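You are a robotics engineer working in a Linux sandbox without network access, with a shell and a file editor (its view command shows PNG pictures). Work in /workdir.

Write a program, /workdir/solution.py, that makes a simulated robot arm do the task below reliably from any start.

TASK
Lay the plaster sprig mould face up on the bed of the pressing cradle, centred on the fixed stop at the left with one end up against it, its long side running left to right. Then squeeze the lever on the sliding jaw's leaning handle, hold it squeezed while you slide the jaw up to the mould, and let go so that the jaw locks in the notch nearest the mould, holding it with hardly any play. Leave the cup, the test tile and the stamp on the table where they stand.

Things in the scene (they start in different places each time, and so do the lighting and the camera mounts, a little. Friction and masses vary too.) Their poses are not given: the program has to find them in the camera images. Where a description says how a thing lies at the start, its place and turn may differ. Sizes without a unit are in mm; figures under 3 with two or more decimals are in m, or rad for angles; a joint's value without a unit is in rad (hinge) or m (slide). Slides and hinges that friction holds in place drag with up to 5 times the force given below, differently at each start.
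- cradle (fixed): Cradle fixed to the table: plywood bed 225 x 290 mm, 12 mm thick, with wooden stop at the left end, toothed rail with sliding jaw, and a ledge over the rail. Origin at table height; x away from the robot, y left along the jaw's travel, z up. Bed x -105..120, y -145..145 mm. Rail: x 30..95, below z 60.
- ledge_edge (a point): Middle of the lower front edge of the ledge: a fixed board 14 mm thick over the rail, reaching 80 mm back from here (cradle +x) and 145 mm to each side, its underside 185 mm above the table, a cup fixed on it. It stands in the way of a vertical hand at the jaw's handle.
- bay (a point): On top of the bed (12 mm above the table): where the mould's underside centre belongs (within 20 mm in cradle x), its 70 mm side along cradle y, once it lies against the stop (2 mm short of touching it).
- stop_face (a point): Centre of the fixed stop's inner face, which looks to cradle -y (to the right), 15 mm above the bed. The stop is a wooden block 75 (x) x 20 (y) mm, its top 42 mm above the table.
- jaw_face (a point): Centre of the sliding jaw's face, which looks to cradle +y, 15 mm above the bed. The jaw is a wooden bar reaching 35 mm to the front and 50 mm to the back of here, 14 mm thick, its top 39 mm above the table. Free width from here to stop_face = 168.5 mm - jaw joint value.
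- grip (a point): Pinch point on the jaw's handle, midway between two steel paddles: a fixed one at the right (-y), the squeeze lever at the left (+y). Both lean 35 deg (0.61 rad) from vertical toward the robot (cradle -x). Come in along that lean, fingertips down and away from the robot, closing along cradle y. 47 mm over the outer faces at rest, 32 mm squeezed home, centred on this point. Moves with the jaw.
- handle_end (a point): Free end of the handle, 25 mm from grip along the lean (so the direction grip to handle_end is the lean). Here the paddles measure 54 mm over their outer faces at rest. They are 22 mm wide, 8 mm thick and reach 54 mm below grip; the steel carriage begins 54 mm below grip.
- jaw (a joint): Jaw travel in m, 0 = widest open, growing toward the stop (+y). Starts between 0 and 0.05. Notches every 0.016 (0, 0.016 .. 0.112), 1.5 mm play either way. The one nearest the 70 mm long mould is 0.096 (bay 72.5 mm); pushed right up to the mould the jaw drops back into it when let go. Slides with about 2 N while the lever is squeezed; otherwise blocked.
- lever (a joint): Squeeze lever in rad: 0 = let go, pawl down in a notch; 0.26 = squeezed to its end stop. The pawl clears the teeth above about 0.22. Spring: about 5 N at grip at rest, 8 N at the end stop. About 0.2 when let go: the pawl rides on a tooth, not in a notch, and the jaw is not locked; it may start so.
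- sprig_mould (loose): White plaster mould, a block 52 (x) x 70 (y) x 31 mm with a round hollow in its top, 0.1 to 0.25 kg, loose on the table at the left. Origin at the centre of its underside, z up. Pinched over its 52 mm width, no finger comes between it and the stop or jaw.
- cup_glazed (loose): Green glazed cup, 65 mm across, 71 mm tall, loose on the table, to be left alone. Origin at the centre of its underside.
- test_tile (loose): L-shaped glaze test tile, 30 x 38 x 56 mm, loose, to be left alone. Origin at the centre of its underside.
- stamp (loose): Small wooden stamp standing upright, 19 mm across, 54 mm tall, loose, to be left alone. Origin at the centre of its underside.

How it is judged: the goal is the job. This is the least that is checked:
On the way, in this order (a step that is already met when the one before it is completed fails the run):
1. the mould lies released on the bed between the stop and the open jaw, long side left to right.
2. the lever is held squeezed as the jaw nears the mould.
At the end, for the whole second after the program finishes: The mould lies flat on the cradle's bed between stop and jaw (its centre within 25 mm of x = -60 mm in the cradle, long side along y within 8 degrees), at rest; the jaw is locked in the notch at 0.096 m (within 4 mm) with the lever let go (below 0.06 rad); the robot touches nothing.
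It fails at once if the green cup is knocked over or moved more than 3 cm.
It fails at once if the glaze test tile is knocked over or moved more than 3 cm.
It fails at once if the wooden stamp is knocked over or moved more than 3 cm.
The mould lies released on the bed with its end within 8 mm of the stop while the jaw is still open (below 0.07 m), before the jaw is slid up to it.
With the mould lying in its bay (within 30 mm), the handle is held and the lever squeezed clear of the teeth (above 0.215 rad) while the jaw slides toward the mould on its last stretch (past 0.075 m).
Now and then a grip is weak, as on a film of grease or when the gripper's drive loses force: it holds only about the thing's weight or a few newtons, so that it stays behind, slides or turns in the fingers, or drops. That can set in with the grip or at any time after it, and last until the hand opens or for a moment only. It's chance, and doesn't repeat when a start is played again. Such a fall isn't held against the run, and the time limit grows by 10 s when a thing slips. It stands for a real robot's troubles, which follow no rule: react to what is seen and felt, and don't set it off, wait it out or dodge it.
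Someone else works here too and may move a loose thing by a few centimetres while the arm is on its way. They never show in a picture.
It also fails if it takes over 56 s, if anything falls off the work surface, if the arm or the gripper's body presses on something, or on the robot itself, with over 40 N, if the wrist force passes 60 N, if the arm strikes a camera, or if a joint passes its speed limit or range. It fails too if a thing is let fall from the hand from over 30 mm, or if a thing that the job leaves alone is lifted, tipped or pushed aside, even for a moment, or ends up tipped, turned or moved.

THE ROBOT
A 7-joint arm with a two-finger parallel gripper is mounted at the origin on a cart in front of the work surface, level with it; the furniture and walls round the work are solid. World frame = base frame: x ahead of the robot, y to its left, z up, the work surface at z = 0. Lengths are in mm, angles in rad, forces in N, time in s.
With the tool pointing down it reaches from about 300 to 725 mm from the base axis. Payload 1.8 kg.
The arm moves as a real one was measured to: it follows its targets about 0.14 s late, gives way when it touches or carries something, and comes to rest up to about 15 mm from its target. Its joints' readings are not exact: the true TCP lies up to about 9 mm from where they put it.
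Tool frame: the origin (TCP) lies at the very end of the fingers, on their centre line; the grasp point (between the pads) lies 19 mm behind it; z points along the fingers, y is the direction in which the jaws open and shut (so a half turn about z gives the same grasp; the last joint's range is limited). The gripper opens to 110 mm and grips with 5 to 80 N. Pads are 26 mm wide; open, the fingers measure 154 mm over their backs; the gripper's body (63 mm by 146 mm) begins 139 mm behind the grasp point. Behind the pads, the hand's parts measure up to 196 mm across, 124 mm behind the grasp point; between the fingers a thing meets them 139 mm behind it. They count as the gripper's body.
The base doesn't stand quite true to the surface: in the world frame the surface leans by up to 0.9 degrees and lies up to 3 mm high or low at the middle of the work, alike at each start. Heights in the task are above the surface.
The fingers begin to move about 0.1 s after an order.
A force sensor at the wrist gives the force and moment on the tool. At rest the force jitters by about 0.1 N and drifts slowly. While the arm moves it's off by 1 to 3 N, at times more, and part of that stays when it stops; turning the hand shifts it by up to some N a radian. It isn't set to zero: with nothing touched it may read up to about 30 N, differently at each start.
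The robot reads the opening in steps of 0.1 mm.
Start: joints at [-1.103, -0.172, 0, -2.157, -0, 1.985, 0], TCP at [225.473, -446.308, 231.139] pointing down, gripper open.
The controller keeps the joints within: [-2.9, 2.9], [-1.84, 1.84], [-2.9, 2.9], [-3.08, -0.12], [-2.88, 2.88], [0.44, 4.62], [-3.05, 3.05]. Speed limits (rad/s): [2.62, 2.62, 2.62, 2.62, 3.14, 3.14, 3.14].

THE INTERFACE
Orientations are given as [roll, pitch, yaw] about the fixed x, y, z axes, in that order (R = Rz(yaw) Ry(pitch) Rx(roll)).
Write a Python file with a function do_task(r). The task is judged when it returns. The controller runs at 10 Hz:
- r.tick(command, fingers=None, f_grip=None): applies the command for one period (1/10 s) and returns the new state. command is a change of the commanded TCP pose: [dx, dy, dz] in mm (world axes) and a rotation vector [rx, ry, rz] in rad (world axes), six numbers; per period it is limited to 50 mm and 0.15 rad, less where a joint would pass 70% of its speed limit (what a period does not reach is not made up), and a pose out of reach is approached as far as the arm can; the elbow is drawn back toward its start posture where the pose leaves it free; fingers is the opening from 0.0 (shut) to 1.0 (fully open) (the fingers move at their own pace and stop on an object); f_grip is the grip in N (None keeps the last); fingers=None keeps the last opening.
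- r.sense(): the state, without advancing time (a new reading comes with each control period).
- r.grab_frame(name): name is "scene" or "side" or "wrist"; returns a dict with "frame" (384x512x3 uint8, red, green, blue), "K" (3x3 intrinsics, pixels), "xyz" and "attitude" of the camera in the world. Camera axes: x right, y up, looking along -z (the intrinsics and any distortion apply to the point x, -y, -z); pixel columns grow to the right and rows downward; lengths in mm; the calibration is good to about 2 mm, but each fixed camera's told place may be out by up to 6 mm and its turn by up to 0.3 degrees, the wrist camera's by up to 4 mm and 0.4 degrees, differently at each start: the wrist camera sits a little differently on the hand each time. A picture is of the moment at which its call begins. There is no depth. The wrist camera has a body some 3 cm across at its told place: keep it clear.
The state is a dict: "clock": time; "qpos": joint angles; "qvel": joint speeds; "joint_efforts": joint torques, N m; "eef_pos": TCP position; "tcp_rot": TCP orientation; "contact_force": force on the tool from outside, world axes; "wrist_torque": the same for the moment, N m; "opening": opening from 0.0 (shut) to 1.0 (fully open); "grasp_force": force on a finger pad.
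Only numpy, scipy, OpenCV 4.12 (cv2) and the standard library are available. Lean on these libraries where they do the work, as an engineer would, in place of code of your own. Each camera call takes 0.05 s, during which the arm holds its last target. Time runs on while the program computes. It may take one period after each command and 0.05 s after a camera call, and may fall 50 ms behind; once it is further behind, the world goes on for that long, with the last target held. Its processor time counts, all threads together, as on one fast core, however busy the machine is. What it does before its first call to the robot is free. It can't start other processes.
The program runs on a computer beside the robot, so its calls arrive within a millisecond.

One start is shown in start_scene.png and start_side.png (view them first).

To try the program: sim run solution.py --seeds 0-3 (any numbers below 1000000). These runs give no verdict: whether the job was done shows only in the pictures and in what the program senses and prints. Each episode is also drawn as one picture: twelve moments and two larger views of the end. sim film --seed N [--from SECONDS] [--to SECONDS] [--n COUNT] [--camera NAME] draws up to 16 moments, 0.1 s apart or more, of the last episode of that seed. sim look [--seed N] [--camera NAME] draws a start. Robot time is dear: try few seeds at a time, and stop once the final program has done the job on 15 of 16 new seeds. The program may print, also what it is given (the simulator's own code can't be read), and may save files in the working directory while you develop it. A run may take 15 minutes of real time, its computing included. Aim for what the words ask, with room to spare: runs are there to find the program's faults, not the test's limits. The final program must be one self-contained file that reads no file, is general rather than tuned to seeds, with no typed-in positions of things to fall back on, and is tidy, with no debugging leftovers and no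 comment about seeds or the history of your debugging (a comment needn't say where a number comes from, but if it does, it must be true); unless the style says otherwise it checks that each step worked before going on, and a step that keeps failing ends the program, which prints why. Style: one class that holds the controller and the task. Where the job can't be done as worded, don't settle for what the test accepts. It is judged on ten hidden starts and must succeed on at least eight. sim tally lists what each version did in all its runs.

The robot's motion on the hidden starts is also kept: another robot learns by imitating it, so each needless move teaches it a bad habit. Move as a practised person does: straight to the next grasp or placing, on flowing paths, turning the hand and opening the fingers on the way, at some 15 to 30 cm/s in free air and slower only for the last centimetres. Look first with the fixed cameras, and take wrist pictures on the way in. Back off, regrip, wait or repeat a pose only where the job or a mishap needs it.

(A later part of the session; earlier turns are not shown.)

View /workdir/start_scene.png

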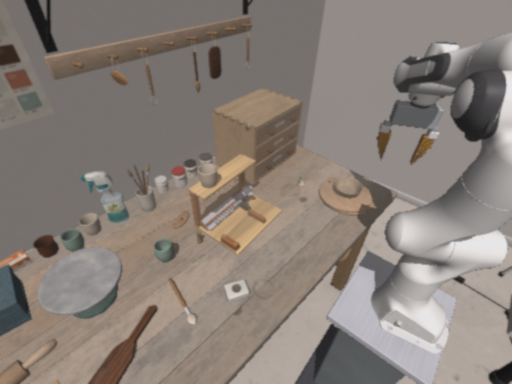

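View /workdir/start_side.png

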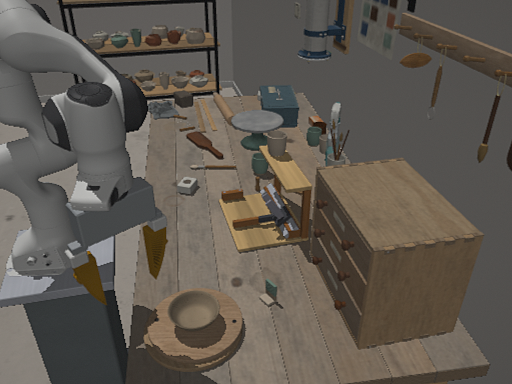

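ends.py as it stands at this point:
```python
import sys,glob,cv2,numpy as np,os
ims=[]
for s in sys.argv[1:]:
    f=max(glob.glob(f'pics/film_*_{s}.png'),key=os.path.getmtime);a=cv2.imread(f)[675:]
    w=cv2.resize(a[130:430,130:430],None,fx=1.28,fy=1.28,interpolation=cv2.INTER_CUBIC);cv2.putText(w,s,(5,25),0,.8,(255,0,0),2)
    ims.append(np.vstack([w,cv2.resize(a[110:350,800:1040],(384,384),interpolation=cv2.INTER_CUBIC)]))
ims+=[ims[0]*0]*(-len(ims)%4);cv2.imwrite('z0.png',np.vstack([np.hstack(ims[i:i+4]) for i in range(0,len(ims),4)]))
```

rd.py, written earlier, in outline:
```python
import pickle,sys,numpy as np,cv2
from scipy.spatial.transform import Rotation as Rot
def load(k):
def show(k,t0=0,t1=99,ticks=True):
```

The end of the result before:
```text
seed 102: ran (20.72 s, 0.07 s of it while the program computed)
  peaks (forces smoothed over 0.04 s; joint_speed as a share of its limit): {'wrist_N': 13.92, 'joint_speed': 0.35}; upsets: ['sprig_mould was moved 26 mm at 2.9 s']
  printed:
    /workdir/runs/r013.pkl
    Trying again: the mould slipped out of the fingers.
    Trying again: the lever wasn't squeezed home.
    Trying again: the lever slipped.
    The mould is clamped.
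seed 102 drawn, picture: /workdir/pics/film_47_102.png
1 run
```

```bash
cd /workdir && sim run solution.py --seeds 300-306 | grep -v -e drawn -e printed; python3 ends.py 102 300 301 302 303 304 305 306
```

View /workdir/z0.png

```text
seed 300: ran (15.77 s, 0.07 s of it while the program computed)
  peaks (forces smoothed over 0.04 s; joint_speed as a share of its limit): {'wrist_N': 14.59, 'joint_speed': 0.41}; upsets: ['sprig_mould was moved 15 mm at 3.0 s']
    The mould is clamped.
seed 301: ran (16.21 s, 0.06 s of it while the program computed)
  peaks (forces smoothed over 0.04 s; joint_speed as a share of its limit): {'wrist_N': 14.74, 'joint_speed': 0.48}; upsets: ['sprig_mould was moved 23 mm at 2.7 s']
    The mould is clamped.
seed 302: ran (16.05 s)
  peaks (forces smoothed over 0.04 s; joint_speed as a share of its limit): {'wrist_N': 16.24, 'joint_speed': 0.47}; upsets: ['sprig_mould was moved 35 mm at 2.6 s']
    The mould is clamped.
seed 303: ran (16.55 s)
  peaks (forces smoothed over 0.04 s; joint_speed as a share of its limit): {'wrist_N': 8.98, 'joint_speed': 0.31}
    The mould is clamped.
seed 304: ran (15.9 s, 0.05 s of it while the program computed)
  peaks (forces smoothed over 0.04 s; joint_speed as a share of its limit): {'wrist_N': 18.64, 'joint_speed': 0.28}
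    The mould is clamped.
seed 305: ran (15.25 s, 0.05 s of it while the program computed)
  peaks (forces smoothed over 0.04 s; joint_speed as a share of its limit): {'wrist_N': 15.75, 'joint_speed': 0.41}; upsets: ['sprig_mould was moved 32 mm at 2.5 s']
    The mould is clamped.
seed 306: ran (14.3 s)
  peaks (forces smoothed over 0.04 s; joint_speed as a share of its limit): {'wrist_N': 14.17, 'joint_speed': 0.48}; upsets: ['sprig_mould was moved 31 mm at 2.2 s']
    The mould is clamped.
7 run
```

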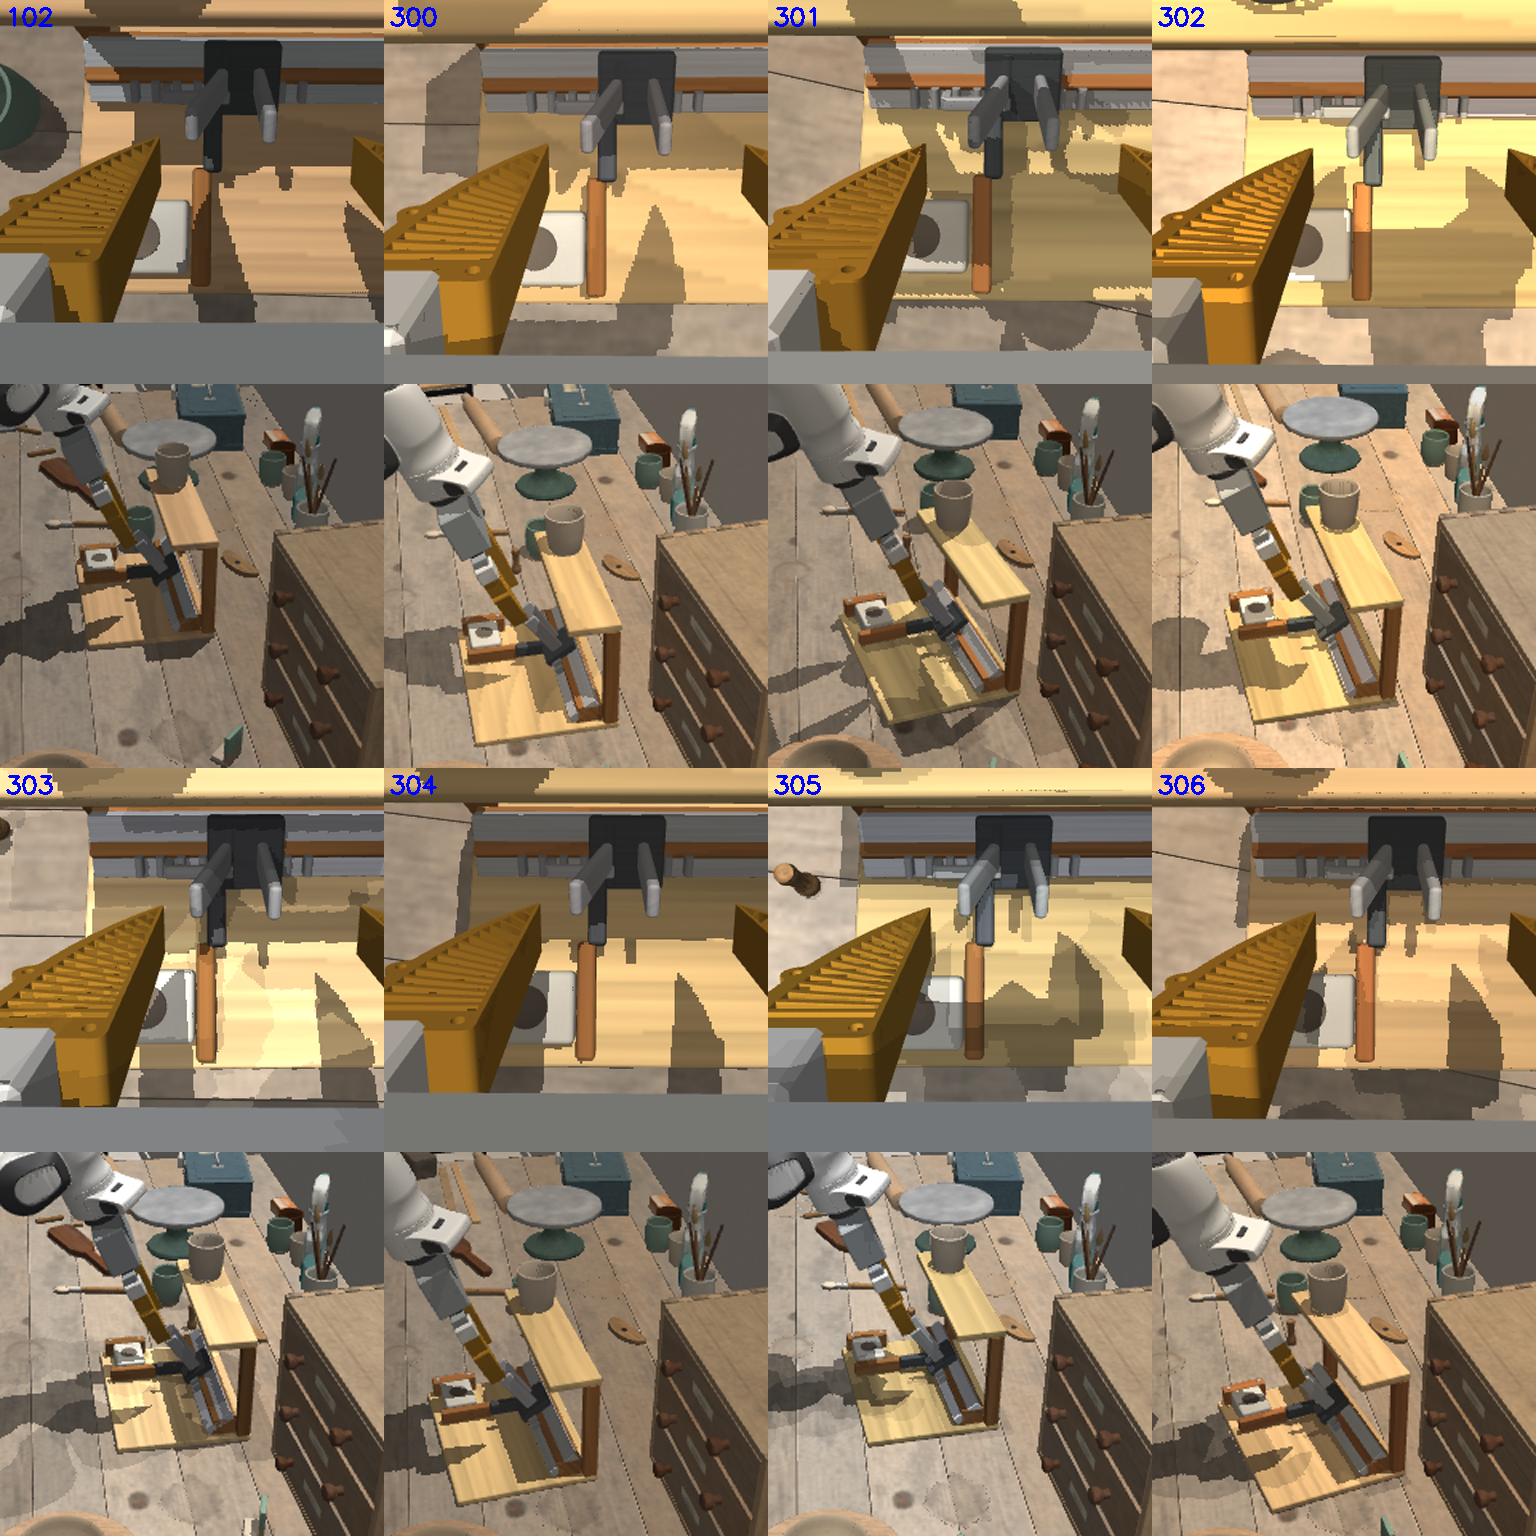

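```bash
cd /workdir && sim run solution.py --seeds 307-314 | grep -v -e drawn -e printed; python3 ends.py 307 308 309 310 311 312 313 314; sim tally | tail -8
```

View /workdir/z0.png

```text
seed 307: ran (15.66 s, 0.06 s of it while the program computed)
  peaks (forces smoothed over 0.04 s; joint_speed as a share of its limit): {'wrist_N': 14.78, 'joint_speed': 0.3}
    The mould is clamped.
seed 308: ran (14.79 s, 0.09 s of it while the program computed)
  peaks (forces smoothed over 0.04 s; joint_speed as a share of its limit): {'wrist_N': 15.0, 'joint_speed': 0.44}; upsets: ['sprig_mould was moved 21 mm at 2.8 s']
    The mould is clamped.
seed 309: ran (14.95 s)
  peaks (forces smoothed over 0.04 s; joint_speed as a share of its limit): {'wrist_N': 16.58, 'joint_speed': 0.43}
    The mould is clamped.
seed 310: ran (15.97 s, 0.07 s of it while the program computed)
  peaks (forces smoothed over 0.04 s; joint_speed as a share of its limit): {'wrist_N': 12.84, 'joint_speed': 0.28}
    The mould is clamped.
seed 311: ran (20.97 s, 0.12 s of it while the program computed)
  peaks (forces smoothed over 0.04 s; joint_speed as a share of its limit): {'wrist_N': 44.4, 'joint_speed': 0.43}
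    Trying again: the mould ran into something on its way down.
    Trying again: the mould lies -2, -12, 0 mm and 0 degrees off its bay.
    The mould is clamped.
seed 312: ran (16.51 s, 0.11 s of it while the program computed)
  peaks (forces smoothed over 0.04 s; joint_speed as a share of its limit): {'wrist_N': 10.19, 'joint_speed': 0.41}; upsets: ['sprig_mould was moved 31 mm at 3.2 s']
    The mould is clamped.
seed 313: ran (15.16 s, 0.06 s of it while the program computed)
  peaks (forces smoothed over 0.04 s; joint_speed as a share of its limit): {'wrist_N': 9.17, 'joint_speed': 0.35}; upsets: ['sprig_mould was moved 16 mm at 2.9 s']
    The mould is clamped.
seed 314: ran (14.85 s)
  peaks (forces smoothed over 0.04 s; joint_speed as a share of its limit): {'wrist_N': 13.83, 'joint_speed': 0.42}; upsets: ['sprig_mould was moved 18 mm at 2.7 s']
    The mould is clamped.
8 run
version 11, dev.py: 1 runs, on seeds 16; peak wrist force 11 N, highest fall 0 mm, largest shift of a thing to be left alone 0 mm
version 12, solution.py: 4 runs, on seeds 100-103; peak wrist force 20 N, highest fall 0 mm, largest shift of a thing to be left alone 0 mm
version 13, dev.py: 1 runs, on seeds 102; peak wrist force 10 N, highest fall 0 mm, largest shift of a thing to be left alone 0 mm
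version 14, solution.py: 4 runs, on seeds 104-107; peak wrist force 15 N, highest fall 0 mm, largest shift of a thing to be left alone 0 mm
version 15, dev.py: 1 runs, on seeds 105; peak wrist force 16 N, highest fall 0 mm, largest shift of a thing to be left alone 0 mm
version 16, solution.py: 8 runs, on seeds 200-207; peak wrist force 17 N, highest fall 0 mm, largest shift of a thing to be left alone 0 mm
version 17, dev.py: 1 runs, on seeds 102; peak wrist force 14 N, highest fall 0 mm, largest shift of a thing to be left alone 0 mm
version 18, solution.py as it stands: 15 runs, on seeds 300-314; peak wrist force 44 N, highest fall 0 mm, largest shift of a thing to be left alone 0 mm
```

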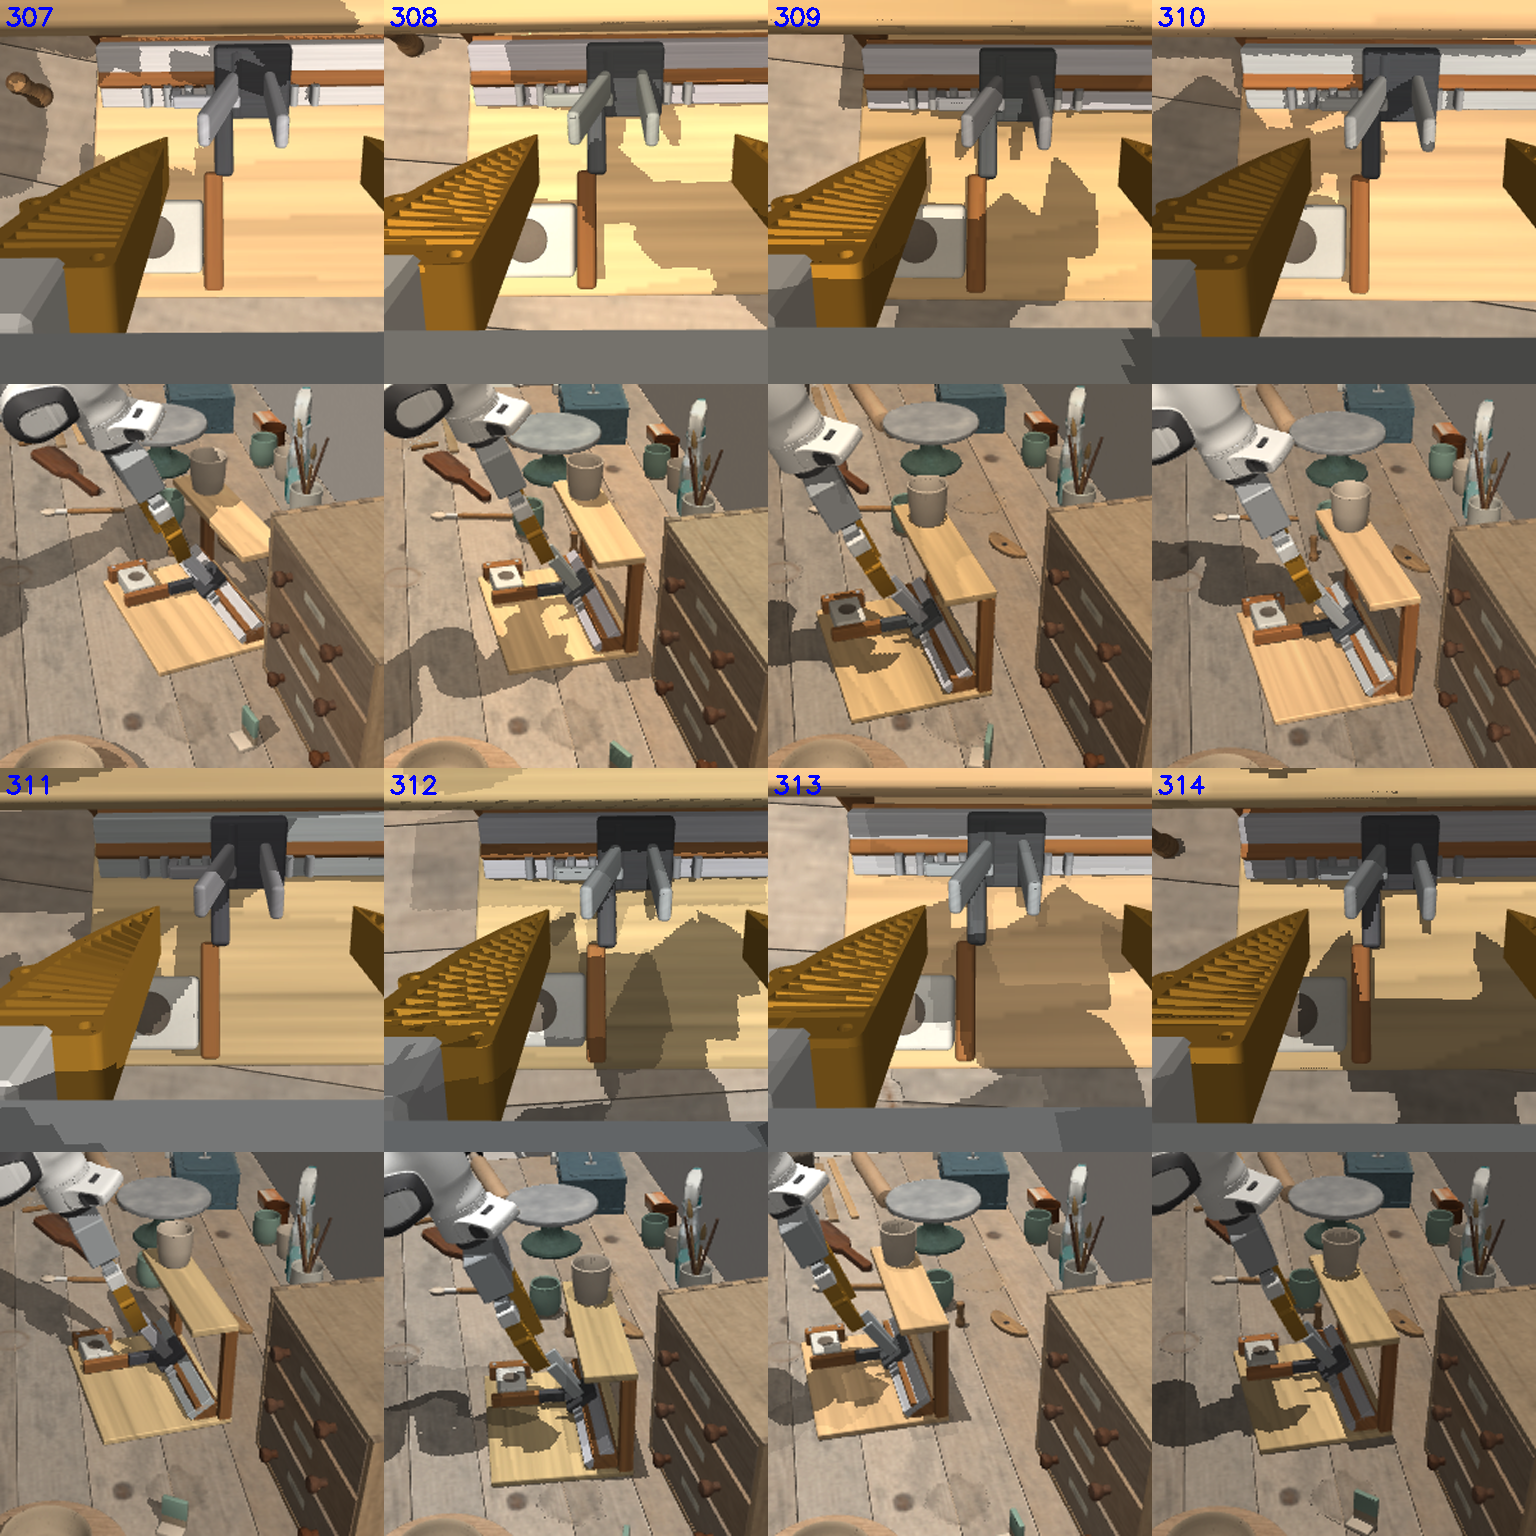

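```bash
cd /workdir && cp solution.py v18.py; (cat solution.py devtail.py; echo ATTEMPTS=2) > dev.py; sim run dev.py --seeds 311; python3 rd.py 14 0 3 x; python3 rd.py 14 5 11.5; python3 -c "
import rd
L=rd.load(14);n=len(L['frames']);rd.sheet(14,[3,4]+list(range(8,18)),s=.75,cols=4)"
```

View /workdir/z0.png

```text
seed 311: ran (16.6 s)
  peaks (forces smoothed over 0.04 s; joint_speed as a share of its limit): {'wrist_N': 44.4, 'joint_speed': 0.44}
  printed:
    /workdir/runs/r014.pkl
    Trying again: the mould ran into something on its way down.
    The mould is clamped.
seed 311 drawn, picture: /workdir/pics/film_63_311.png
1 run
      fit 0 calibrate_wrist_camera finger_outline [-368.4 -446.3  226.1] [180.0   0.1 -66.4] jaw 0.0 sup 1.00 hits 56/0  28ms
      fit 2 find_cradle cradle_outline [1.6 3.5 0.5] [ 0.1  0.1 -0.1] jaw 1.9 sup 0.71 hits 173/0  56ms
      fit 2 find_cradle cradle_outline [-1.6 -3.5 -0.5] [-0.1 -0.1  0.1] jaw 5.0 sup 0.86 hits 201/0  59ms
      fit 2 find_mould mould_outline [ 14.6 238.1  15.2] [ -0.1  -0.1 155.4] jaw 0.0 sup 1.00 hits 88/0  20ms
      fit 2 find_mould mould_outline [143.3 343.8  15.4] [ 0.1 -0.1 71.8] jaw 0.0 sup 0.35 hits 31/0  23ms
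      fit 2 find_mould mould_outline [75.0 89.5 15.0] [ 0.1  0.1 -6.0] jaw 0.0 sup 0.53 hits 47/0  23ms
      fit 2 find_posts post [121.8 352.7  -0.1] [ 0.1  0.1 -3.2] jaw 0.0 sup 1.00 hits 24/0  15ms
      fit 2 find_posts post [129.7 210.4  -0.3] [ 0.1  0.1 -3.2] jaw 0.0 sup 1.00 hits 24/0  11ms
      fit 3 track_cradle bed_outline [7.9 1.1 4.9] [0.0 0.0 0.1] jaw 6.5 sup 1.00 hits 118/0  56ms
      fit 4 track_cradle bed_outline [7.3 2.1 6.4] [0.0 0.0 0.2] jaw 6.2 sup 0.99 hits 132/0  51ms
5.05 glide/carry_mould          [ 22.3 240.6  18.9] e [  3.4   0.4 -36.3] tr [-0.6 -0.7  3.5] F [ 0.6 -0.7 -3.6] w 49.5 g 40.0 yaw -110
      fit 9 track_mould_in_hand mould_outline [ 21.9 240.4  25.4] [  1.4  -0.6 -23.6] jaw 0.0 sup 1.00 hits 65/0  39ms
5.20 glide/carry_mould          [ 21.8 240.0  37.5] e [  2.9  -0.1 -39.7] tr [-0.8 -0.6  3.9] F [-0.1  0.3 -2.5] w 49.5 g 40.0 yaw -110
5.30 glide/carry_mould          [ 21.5 238.7  55.6] e [  6.9   8.3 -36.2] tr [-0.8 -0.5  4.7] F [ 1.6  1.3 -2.2] w 49.5 g 40.0 yaw -108
5.40 glide/carry_mould          [ 21.0 234.4  75.0] e [ 14.0  21.5 -20.4] tr [-0.8 -0.3  5.3] F [ 1.2  2.0 -0.3] w 49.5 g 40.0 yaw -106
      fit 10 track_mould_in_hand mould_outline [ 20.6 234.2  81.3] [  1.3  -0.5 -22.2] jaw 0.0 sup 1.00 hits 65/0  43ms
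5.55 glide/carry_mould          [ 19.2 220.0  94.1] e [20.1 24.8 -2.9] tr [-0.9 -0.1  5.7] F [ 1.7 -0.1 -1.0] w 49.5 g 40.0 yaw -103
5.65 glide/carry_mould          [ 12.9 206.7  96.9] e [21.6 29.1 -0.8] tr [-1.4 -0.2  5.7] F [ 0.4  2.7 -2.6] w 49.5 g 40.0 yaw -101
5.75 glide/carry_mould          [  3.8 189.6  95.6] e [20.3 29.7 -2.4] tr [-1.8 -0.4  5.7] F [-1.7  0.4 -0.3] w 49.5 g 40.0 yaw -98
      fit 11 track_mould_in_hand mould_outline [  3.5 189.4 101.9] [  0.7  -0.1 -15.4] jaw 0.0 sup 1.00 hits 65/0  35ms
      fit 11 track_cradle bed_outline [5.9 4.9 4.6] [ 0.1  0.1 -0.0] jaw 6.2 sup 1.00 hits 64/0  55ms
5.90 glide/carry_mould          [ -3.9 173.8  93.8] e [21.3 30.0 -4.6] tr [-1.9 -0.2  5.8] F [ 2.2  4.1 -2.3] w 49.5 g 40.5 yaw -96
6.00 glide/carry_mould          [ -6.6 170.8  93.8] e [26.6 44.6 -3.9] tr [-2.2 -0.8  6.0] F [ 8.0 13.5 -5.1] w 49.5 g 43.9 yaw -93
6.10 glide/carry_mould          [ -8.2 168.3  94.0] e [33.1 59.6 -2.4] tr [-2.8 -1.8  6.3] F [10.8 19.8 -7.0] w 49.7 g 44.8 yaw -91
      fit 12 track_mould_in_hand mould_outline [ -8.6 167.7 100.8] [ 2.9 -1.2 -5.5] jaw 0.0 sup 0.97 hits 63/0  36ms
      fit 12 track_cradle bed_outline [4.7 3.8 4.3] [ 0.0  0.1 -0.1] jaw 6.2 sup 1.00 hits 49/0  31ms
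6.25 glide/carry_mould          [ -8.5 165.1  93.4] e [41.7 74.6  0.5] tr [-3.5 -3.3  6.6] F [16.3 26.3 -8.8] w 49.7 g 45.0 yaw -88
6.35 glide/carry_mould          [ -7.8 162.7  92.3] e [47.3 82.4 12.3] tr [-4.8 -6.0  6.8] F [16.8 31.7 -3.3] w 49.7 g 47.5 yaw -87
6.45 glide/carry_mould          [ -6.5 160.9  91.1] e [48.5 79.8 19.8] tr [-6.7 -9.5  6.9] F [16.7 34.7  0.4] w 49.7 g 47.8 yaw -87
      fit 13 track_mould_in_hand mould_outline [ -7.2 160.3  97.7] [ 4.2 -4.4  3.7] jaw 0.0 sup 1.00 hits 65/0  35ms
      fit 13 track_cradle bed_outline [3.6 3.2 4.0] [ 0.0  0.0 -0.1] jaw 6.2 sup 1.00 hits 50/0  55ms
6.60 glide/carry_mould          [ -5.3 160.0  90.0] e [50.9 78.5 26.5] tr [-20.3 -23.9   6.5] F [19.7 38.9  3.2] w 49.7 g 47.7 yaw -87
6.70 glide/carry_mould          [ -5.1 160.0  89.4] e [51.1 77.5 32.5] tr [-26.3 -23.6   1.1] F [20.5 38.5  9.2] w 49.7 g 46.8 yaw -87
6.80 glide/carry_mould          [ -5.8 160.6  89.6] e [ 0.4  2.3 -5.7] tr [-0.0  0.0 -6.2] F [18.2 28.2  6.0] w 49.7 g 44.9 yaw -87
6.90 glide/carry_mould          [-14.9 160.1  89.4] e [-1.4 13.5 -7.9] tr [ 0.2 -0.2 -6.3] F [ 6.5 13.3  2.4] w 49.5 g 42.6 yaw -87
7.00 glide/carry_mould          [-29.7 150.8  88.1] e [-4.9 21.9 -9.8] tr [ 2.1 -0.3 -6.0] F [-1.0  1.4 -0.3] w 49.5 g 40.0 yaw -87
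      fit 14 track_mould_in_hand mould_outline [-29.8 150.5  94.4] [ 0.5  1.0 -0.2] jaw 0.0 sup 1.00 hits 65/0  31ms
      fit 14 track_cradle bed_outline [5.6 5.1 4.0] [0.0 0.0 0.0] jaw 6.2 sup 1.00 hits 29/0  47ms
7.15 glide/carry_mould          [-32.0 133.1  87.1] e [  4.6  22.8 -10.6] tr [ 3.3  0.1 -5.4] F [-6.0  6.1  2.0] w 49.5 g 51.2 yaw -87
7.25 glide/carry_mould          [-34.8 124.4  85.6] e [13.5 32.5 -9.8] tr [ 3.4  0.1 -4.8] F [ 0.4  2.2 -2.8] w 49.5 g 41.4 yaw -87
7.35 glide/carry_mould          [-37.1 109.7  81.4] e [19.1 30.1 -1.3] tr [ 3.1 -0.2 -4.0] F [ 0.4  1.2 -1.0] w 49.5 g 40.0 yaw -87
      fit 15 track_mould_in_hand mould_outline [-36.9 109.7  87.6] [-1.6  4.2 -3.8] jaw 0.0 sup 1.00 hits 65/0  35ms
      fit 15 track_cradle bed_outline [5.6 4.3 3.7] [0.1 0.0 0.0] jaw 5.5 sup 1.00 hits 67/0  52ms
7.50 glide/carry_mould          [-43.2  86.8  69.5] e [11.3  4.4  5.1] tr [ 2.4 -0.4 -3.0] F [-0.4 -0.9 -2.2] w 49.5 g 40.0 yaw -87
7.60 glide/carry_mould          [-46.7  81.7  59.6] e [ 7.8 -1.7  2.1] tr [ 0.9 -0.8 -1.1] F [-0.6 -0.3 -2.9] w 49.5 g 40.0 yaw -87
7.70 glide/carry_mould          [-49.9  82.1  51.1] e [ 4.6 -2.1 -0.5] tr [-2.0 -1.1  3.5] F [-0.2  0.0 -3.3] w 49.5 g 40.0 yaw -87
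      fit 16 track_mould_in_hand mould_outline [-49.7  82.1  57.9] [-0.9  3.2 -3.6] jaw 0.0 sup 1.00 hits 65/0  35ms
      fit 16 track_cradle bed_outline [5.7 5.1 3.8] [ 0.1 -0.0  0.1] jaw 4.7 sup 0.99 hits 81/0  35ms
7.85 glide/carry_mould          [-51.4  83.3  42.2] e [ 3.1 -3.1 -0.8] tr [-3.6 -0.9  7.5] F [ 0.7  0.2 -2.1] w 49.5 g 40.0 yaw -87
7.95 glide/carry_mould          [-51.3  84.7  38.6] e [ 3.2 -2.7  1.6] tr [-4.5 -0.7 10.9] F [ 1.3 -0.2 -1.5] w 49.5 g 40.0 yaw -87
8.05 glide/carry_mould          [-52.5  86.8  35.9] e [ 2.1 -1.4  3.2] tr [-5.5 -0.5 13.8] F [ 0.5 -0.6 -2.7] w 49.5 g 40.0 yaw -87
8.15 glide/carry_mould          [-54.6  88.2  34.5] e [-0.0  0.0  1.8] tr [-6.3 -0.5 15.8] F [-0.6  0.5 -2.8] w 49.5 g 40.0 yaw -87
8.25 nudge/seat_mould           [-56.5  88.4  34.7] e [-1.9 -2.9  4.5] tr [-6.2 -0.7 16.3] F [-0.5 -0.8 -2.4] w 49.5 g 40.0 yaw -87
8.35 nudge/seat_mould           [-57.1  88.5  35.3] e [-3.1 -5.7  7.6] tr [-6.2 -0.7 16.3] F [-0.2 -0.2 -1.7] w 49.5 g 40.0 yaw -87
8.45 nudge/seat_mould           [-57.1  89.3  35.0] e [-3.7 -7.9  9.8] tr [-6.2 -0.7 16.3] F [ 0.3 -0.2 -2.0] w 49.5 g 40.0 yaw -87
8.55 nudge/seat_mould           [-57.3  91.4  34.4] e [-4.6 -8.8 11.7] tr [-6.2 -0.7 16.3] F [ 0.8 -0.6 -1.9] w 49.5 g 40.0 yaw -87
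8.65 nudge/seat_mould           [-57.8  94.3  33.9] e [-5.8 -8.9 13.7] tr [-6.2 -0.7 16.3] F [ 1.0 -5.4 -0.9] w 49.5 g 40.0 yaw -87
8.75 nudge/seat_mould           [-57.8  94.2  33.4] e [-6.6 -9.0 15.7] tr [-6.2 -0.7 16.3] F [ 0.4 -2.5 -1.4] w 49.5 g 40.0 yaw -87
8.85 nudge/seat_mould           [-57.8  94.2  32.7] e [-7.5 -9.0 17.5] tr [-6.2 -0.7 16.3] F [-0.1 -2.0 -1.5] w 49.5 g 40.0 yaw -87
8.95 nudge/seat_mould           [-57.8  94.2  31.5] e [-8.2 -9.0 18.8] tr [-6.2 -0.7 16.3] F [-0.1 -2.1 -1.8] w 49.5 g 40.0 yaw -87
9.05 nudge/seat_mould           [-57.5  94.2  29.4] e [-8.8 -9.0 19.2] tr [-6.2 -0.7 16.3] F [ 0.4 -1.2 -1.7] w 49.5 g 40.0 yaw -87
9.15 nudge/seat_mould           [-57.2  94.2  26.6] e [-9.2 -9.0 19.0] tr [-6.2 -0.7 16.3] F [ 0.6 -1.8 -1.5] w 49.5 g 40.0 yaw -87
9.25 nudge/seat_mould           [-56.9  94.5  24.8] e [-9.7 -8.7 19.6] tr [-6.2 -0.7 16.3] F [-1.9 -2.0  4.0] w 49.5 g 40.0 yaw -87
9.35 nudge/seat_mould           [-56.8  94.4  24.9] e [ 0.1 -0.1  0.1] tr [ 0.0 -0.0 16.3] F [-0.4  0.7 -0.4] w 49.5 g 40.0 yaw -87
9.45 nudge/seat_mould           [-55.7  93.6  26.6] e [ 1.3 -0.9  1.8] tr [ 0.0 -0.0 16.3] F [ 0.4 -0.2 -0.5] w 67.3 g 0.0 yaw -87
9.55 glide/line_up_with_handle  [-53.9  92.1  29.9] e [ 3.0 -2.4 -1.9] tr [ 0.0 -0.0 16.3] F [ 0.1  0.7 -0.6] w 71.5 g 0.0 yaw -87
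9.65 glide/line_up_with_handle  [-53.9  91.0  34.8] e [  3.0  -3.5 -11.0] tr [-1.0  0.8 14.5] F [-0.0  0.7 -1.6] w 71.9 g 0.0 yaw -87
9.75 glide/line_up_with_handle  [-55.2  90.7  43.7] e [  1.7  -3.7 -23.1] tr [-1.5  1.4 12.9] F [-0.7  0.1 -1.4] w 71.9 g 0.0 yaw -87
9.85 glide/line_up_with_handle  [-55.5  91.2  59.0] e [  1.3  -3.2 -35.8] tr [-1.4  1.5 12.3] F [-0.1  1.4 -2.3] w 72.1 g 0.0 yaw -87
      fit 17 track_mould mould_outline [-56.5  93.8  32.1] [ 0.2 -0.9  1.0] jaw 0.0 sup 1.00 hits 88/0  24ms
      fit 17 track_cradle bed_outline [5.5 5.2 3.3] [0.0 0.0 0.0] jaw 4.2 sup 0.96 hits 91/0  55ms
10.00 glide/line_up_with_handle  [-53.1  91.9  92.1] e [  3.4  -1.2 -31.1] tr [-1.2  1.3 12.1] F [-1.6  0.0 -0.3] w 72.1 g 0.0 yaw -86
10.10 glide/line_up_with_handle  [-51.6  90.6 115.3] e [  2.8   7.2 -21.8] tr [-1.0  1.1 12.0] F [0.6 1.1 1.5] w 72.1 g 0.0 yaw -81
10.20 glide/line_up_with_handle  [-47.7  85.5 135.9] e [ 4.3 13.0 -8.4] tr [-1.0  1.0 11.8] F [1.0 1.8 1.4] w 72.1 g 0.0 yaw -75
10.30 glide/line_up_with_handle  [-43.2  76.3 150.7] e [ 6.4 14.9  1.5] tr [-1.0  0.9 11.6] F [1.3 0.9 1.6] w 72.1 g 0.0 yaw -69
10.40 glide/line_up_with_handle  [-41.2  64.8 158.5] e [ 5.9 14.5  5.8] tr [-1.0  0.8 11.3] F [-0.5  0.4  1.5] w 72.1 g 0.0 yaw -63
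10.50 glide/line_up_with_handle  [-38.9  53.2 161.5] e [ 5.7 14.1  6.0] tr [-1.1  0.8 11.0] F [-0.3 -0.8  0.2] w 72.1 g 0.0 yaw -57
10.60 glide/line_up_with_handle  [-36.7  42.0 162.0] e [ 5.5 14.2  4.5] tr [-1.1  0.8 10.8] F [ 0.5  0.7 -1.0] w 72.1 g 0.0 yaw -50
10.70 glide/line_up_with_handle  [-34.6  31.2 162.2] e [ 5.1 14.6  2.9] tr [-1.1  0.7 10.6] F [-0.8  1.7 -1.1] w 72.1 g 0.0 yaw -44
10.80 glide/line_up_with_handle  [-32.4  20.3 162.8] e [ 4.9 14.9  2.2] tr [-1.1  0.7 10.4] F [0.3 0.0 0.4] w 72.1 g 0.0 yaw -38
10.90 glide/line_up_with_handle  [-30.0   9.2 163.9] e [ 4.6 15.0  2.2] tr [-1.1  0.7 10.3] F [ 0.4  2.7 -0.3] w 72.1 g 0.0 yaw -32
11.00 glide/line_up_with_handle  [-27.6  -2.4 165.1] e [ 4.2 14.6  2.7] tr [-1.1  0.7 10.2] F [-0.3  0.2  1.1] w 71.9 g 0.0 yaw -26
11.10 glide/line_up_with_handle  [-25.1 -14.4 166.2] e [ 3.5 13.8  3.4] tr [-1.1  0.7 10.1] F [ 0.2  2.8 -0.1] w 71.9 g 0.0 yaw -20
      fit 18 track_mould mould_outline [-57.0  93.2  31.2] [ 0.2 -0.9  1.2] jaw 0.0 sup 1.00 hits 35/0  20ms
      fit 18 track_cradle bed_outline [5.2 2.1 2.8] [0.0 0.0 0.2] jaw 6.6 sup 1.00 hits 62/0  47ms
11.25 glide/line_up_with_handle  [-23.1 -30.9 166.4] e [2.2 9.1 4.3] tr [-1.1  0.7 10.0] F [-0.7  0.4  0.8] w 71.9 g 0.0 yaw -14
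11.35 glide/line_up_with_handle  [-20.4 -41.2 166.4] e [ 0.7 10.0  5.4] tr [-1.1  0.7  9.9] F [0.8 2.3 0.7] w 93.2 g 0.0 yaw -7
11.45 glide/line_up_with_handle  [-16.8 -53.3 165.8] e [-1.3  9.0  7.9] tr [-1.0  0.7  9.8] F [ 0.6 -0.2  1.6] w 99.2 g 0.0 yaw -1
```

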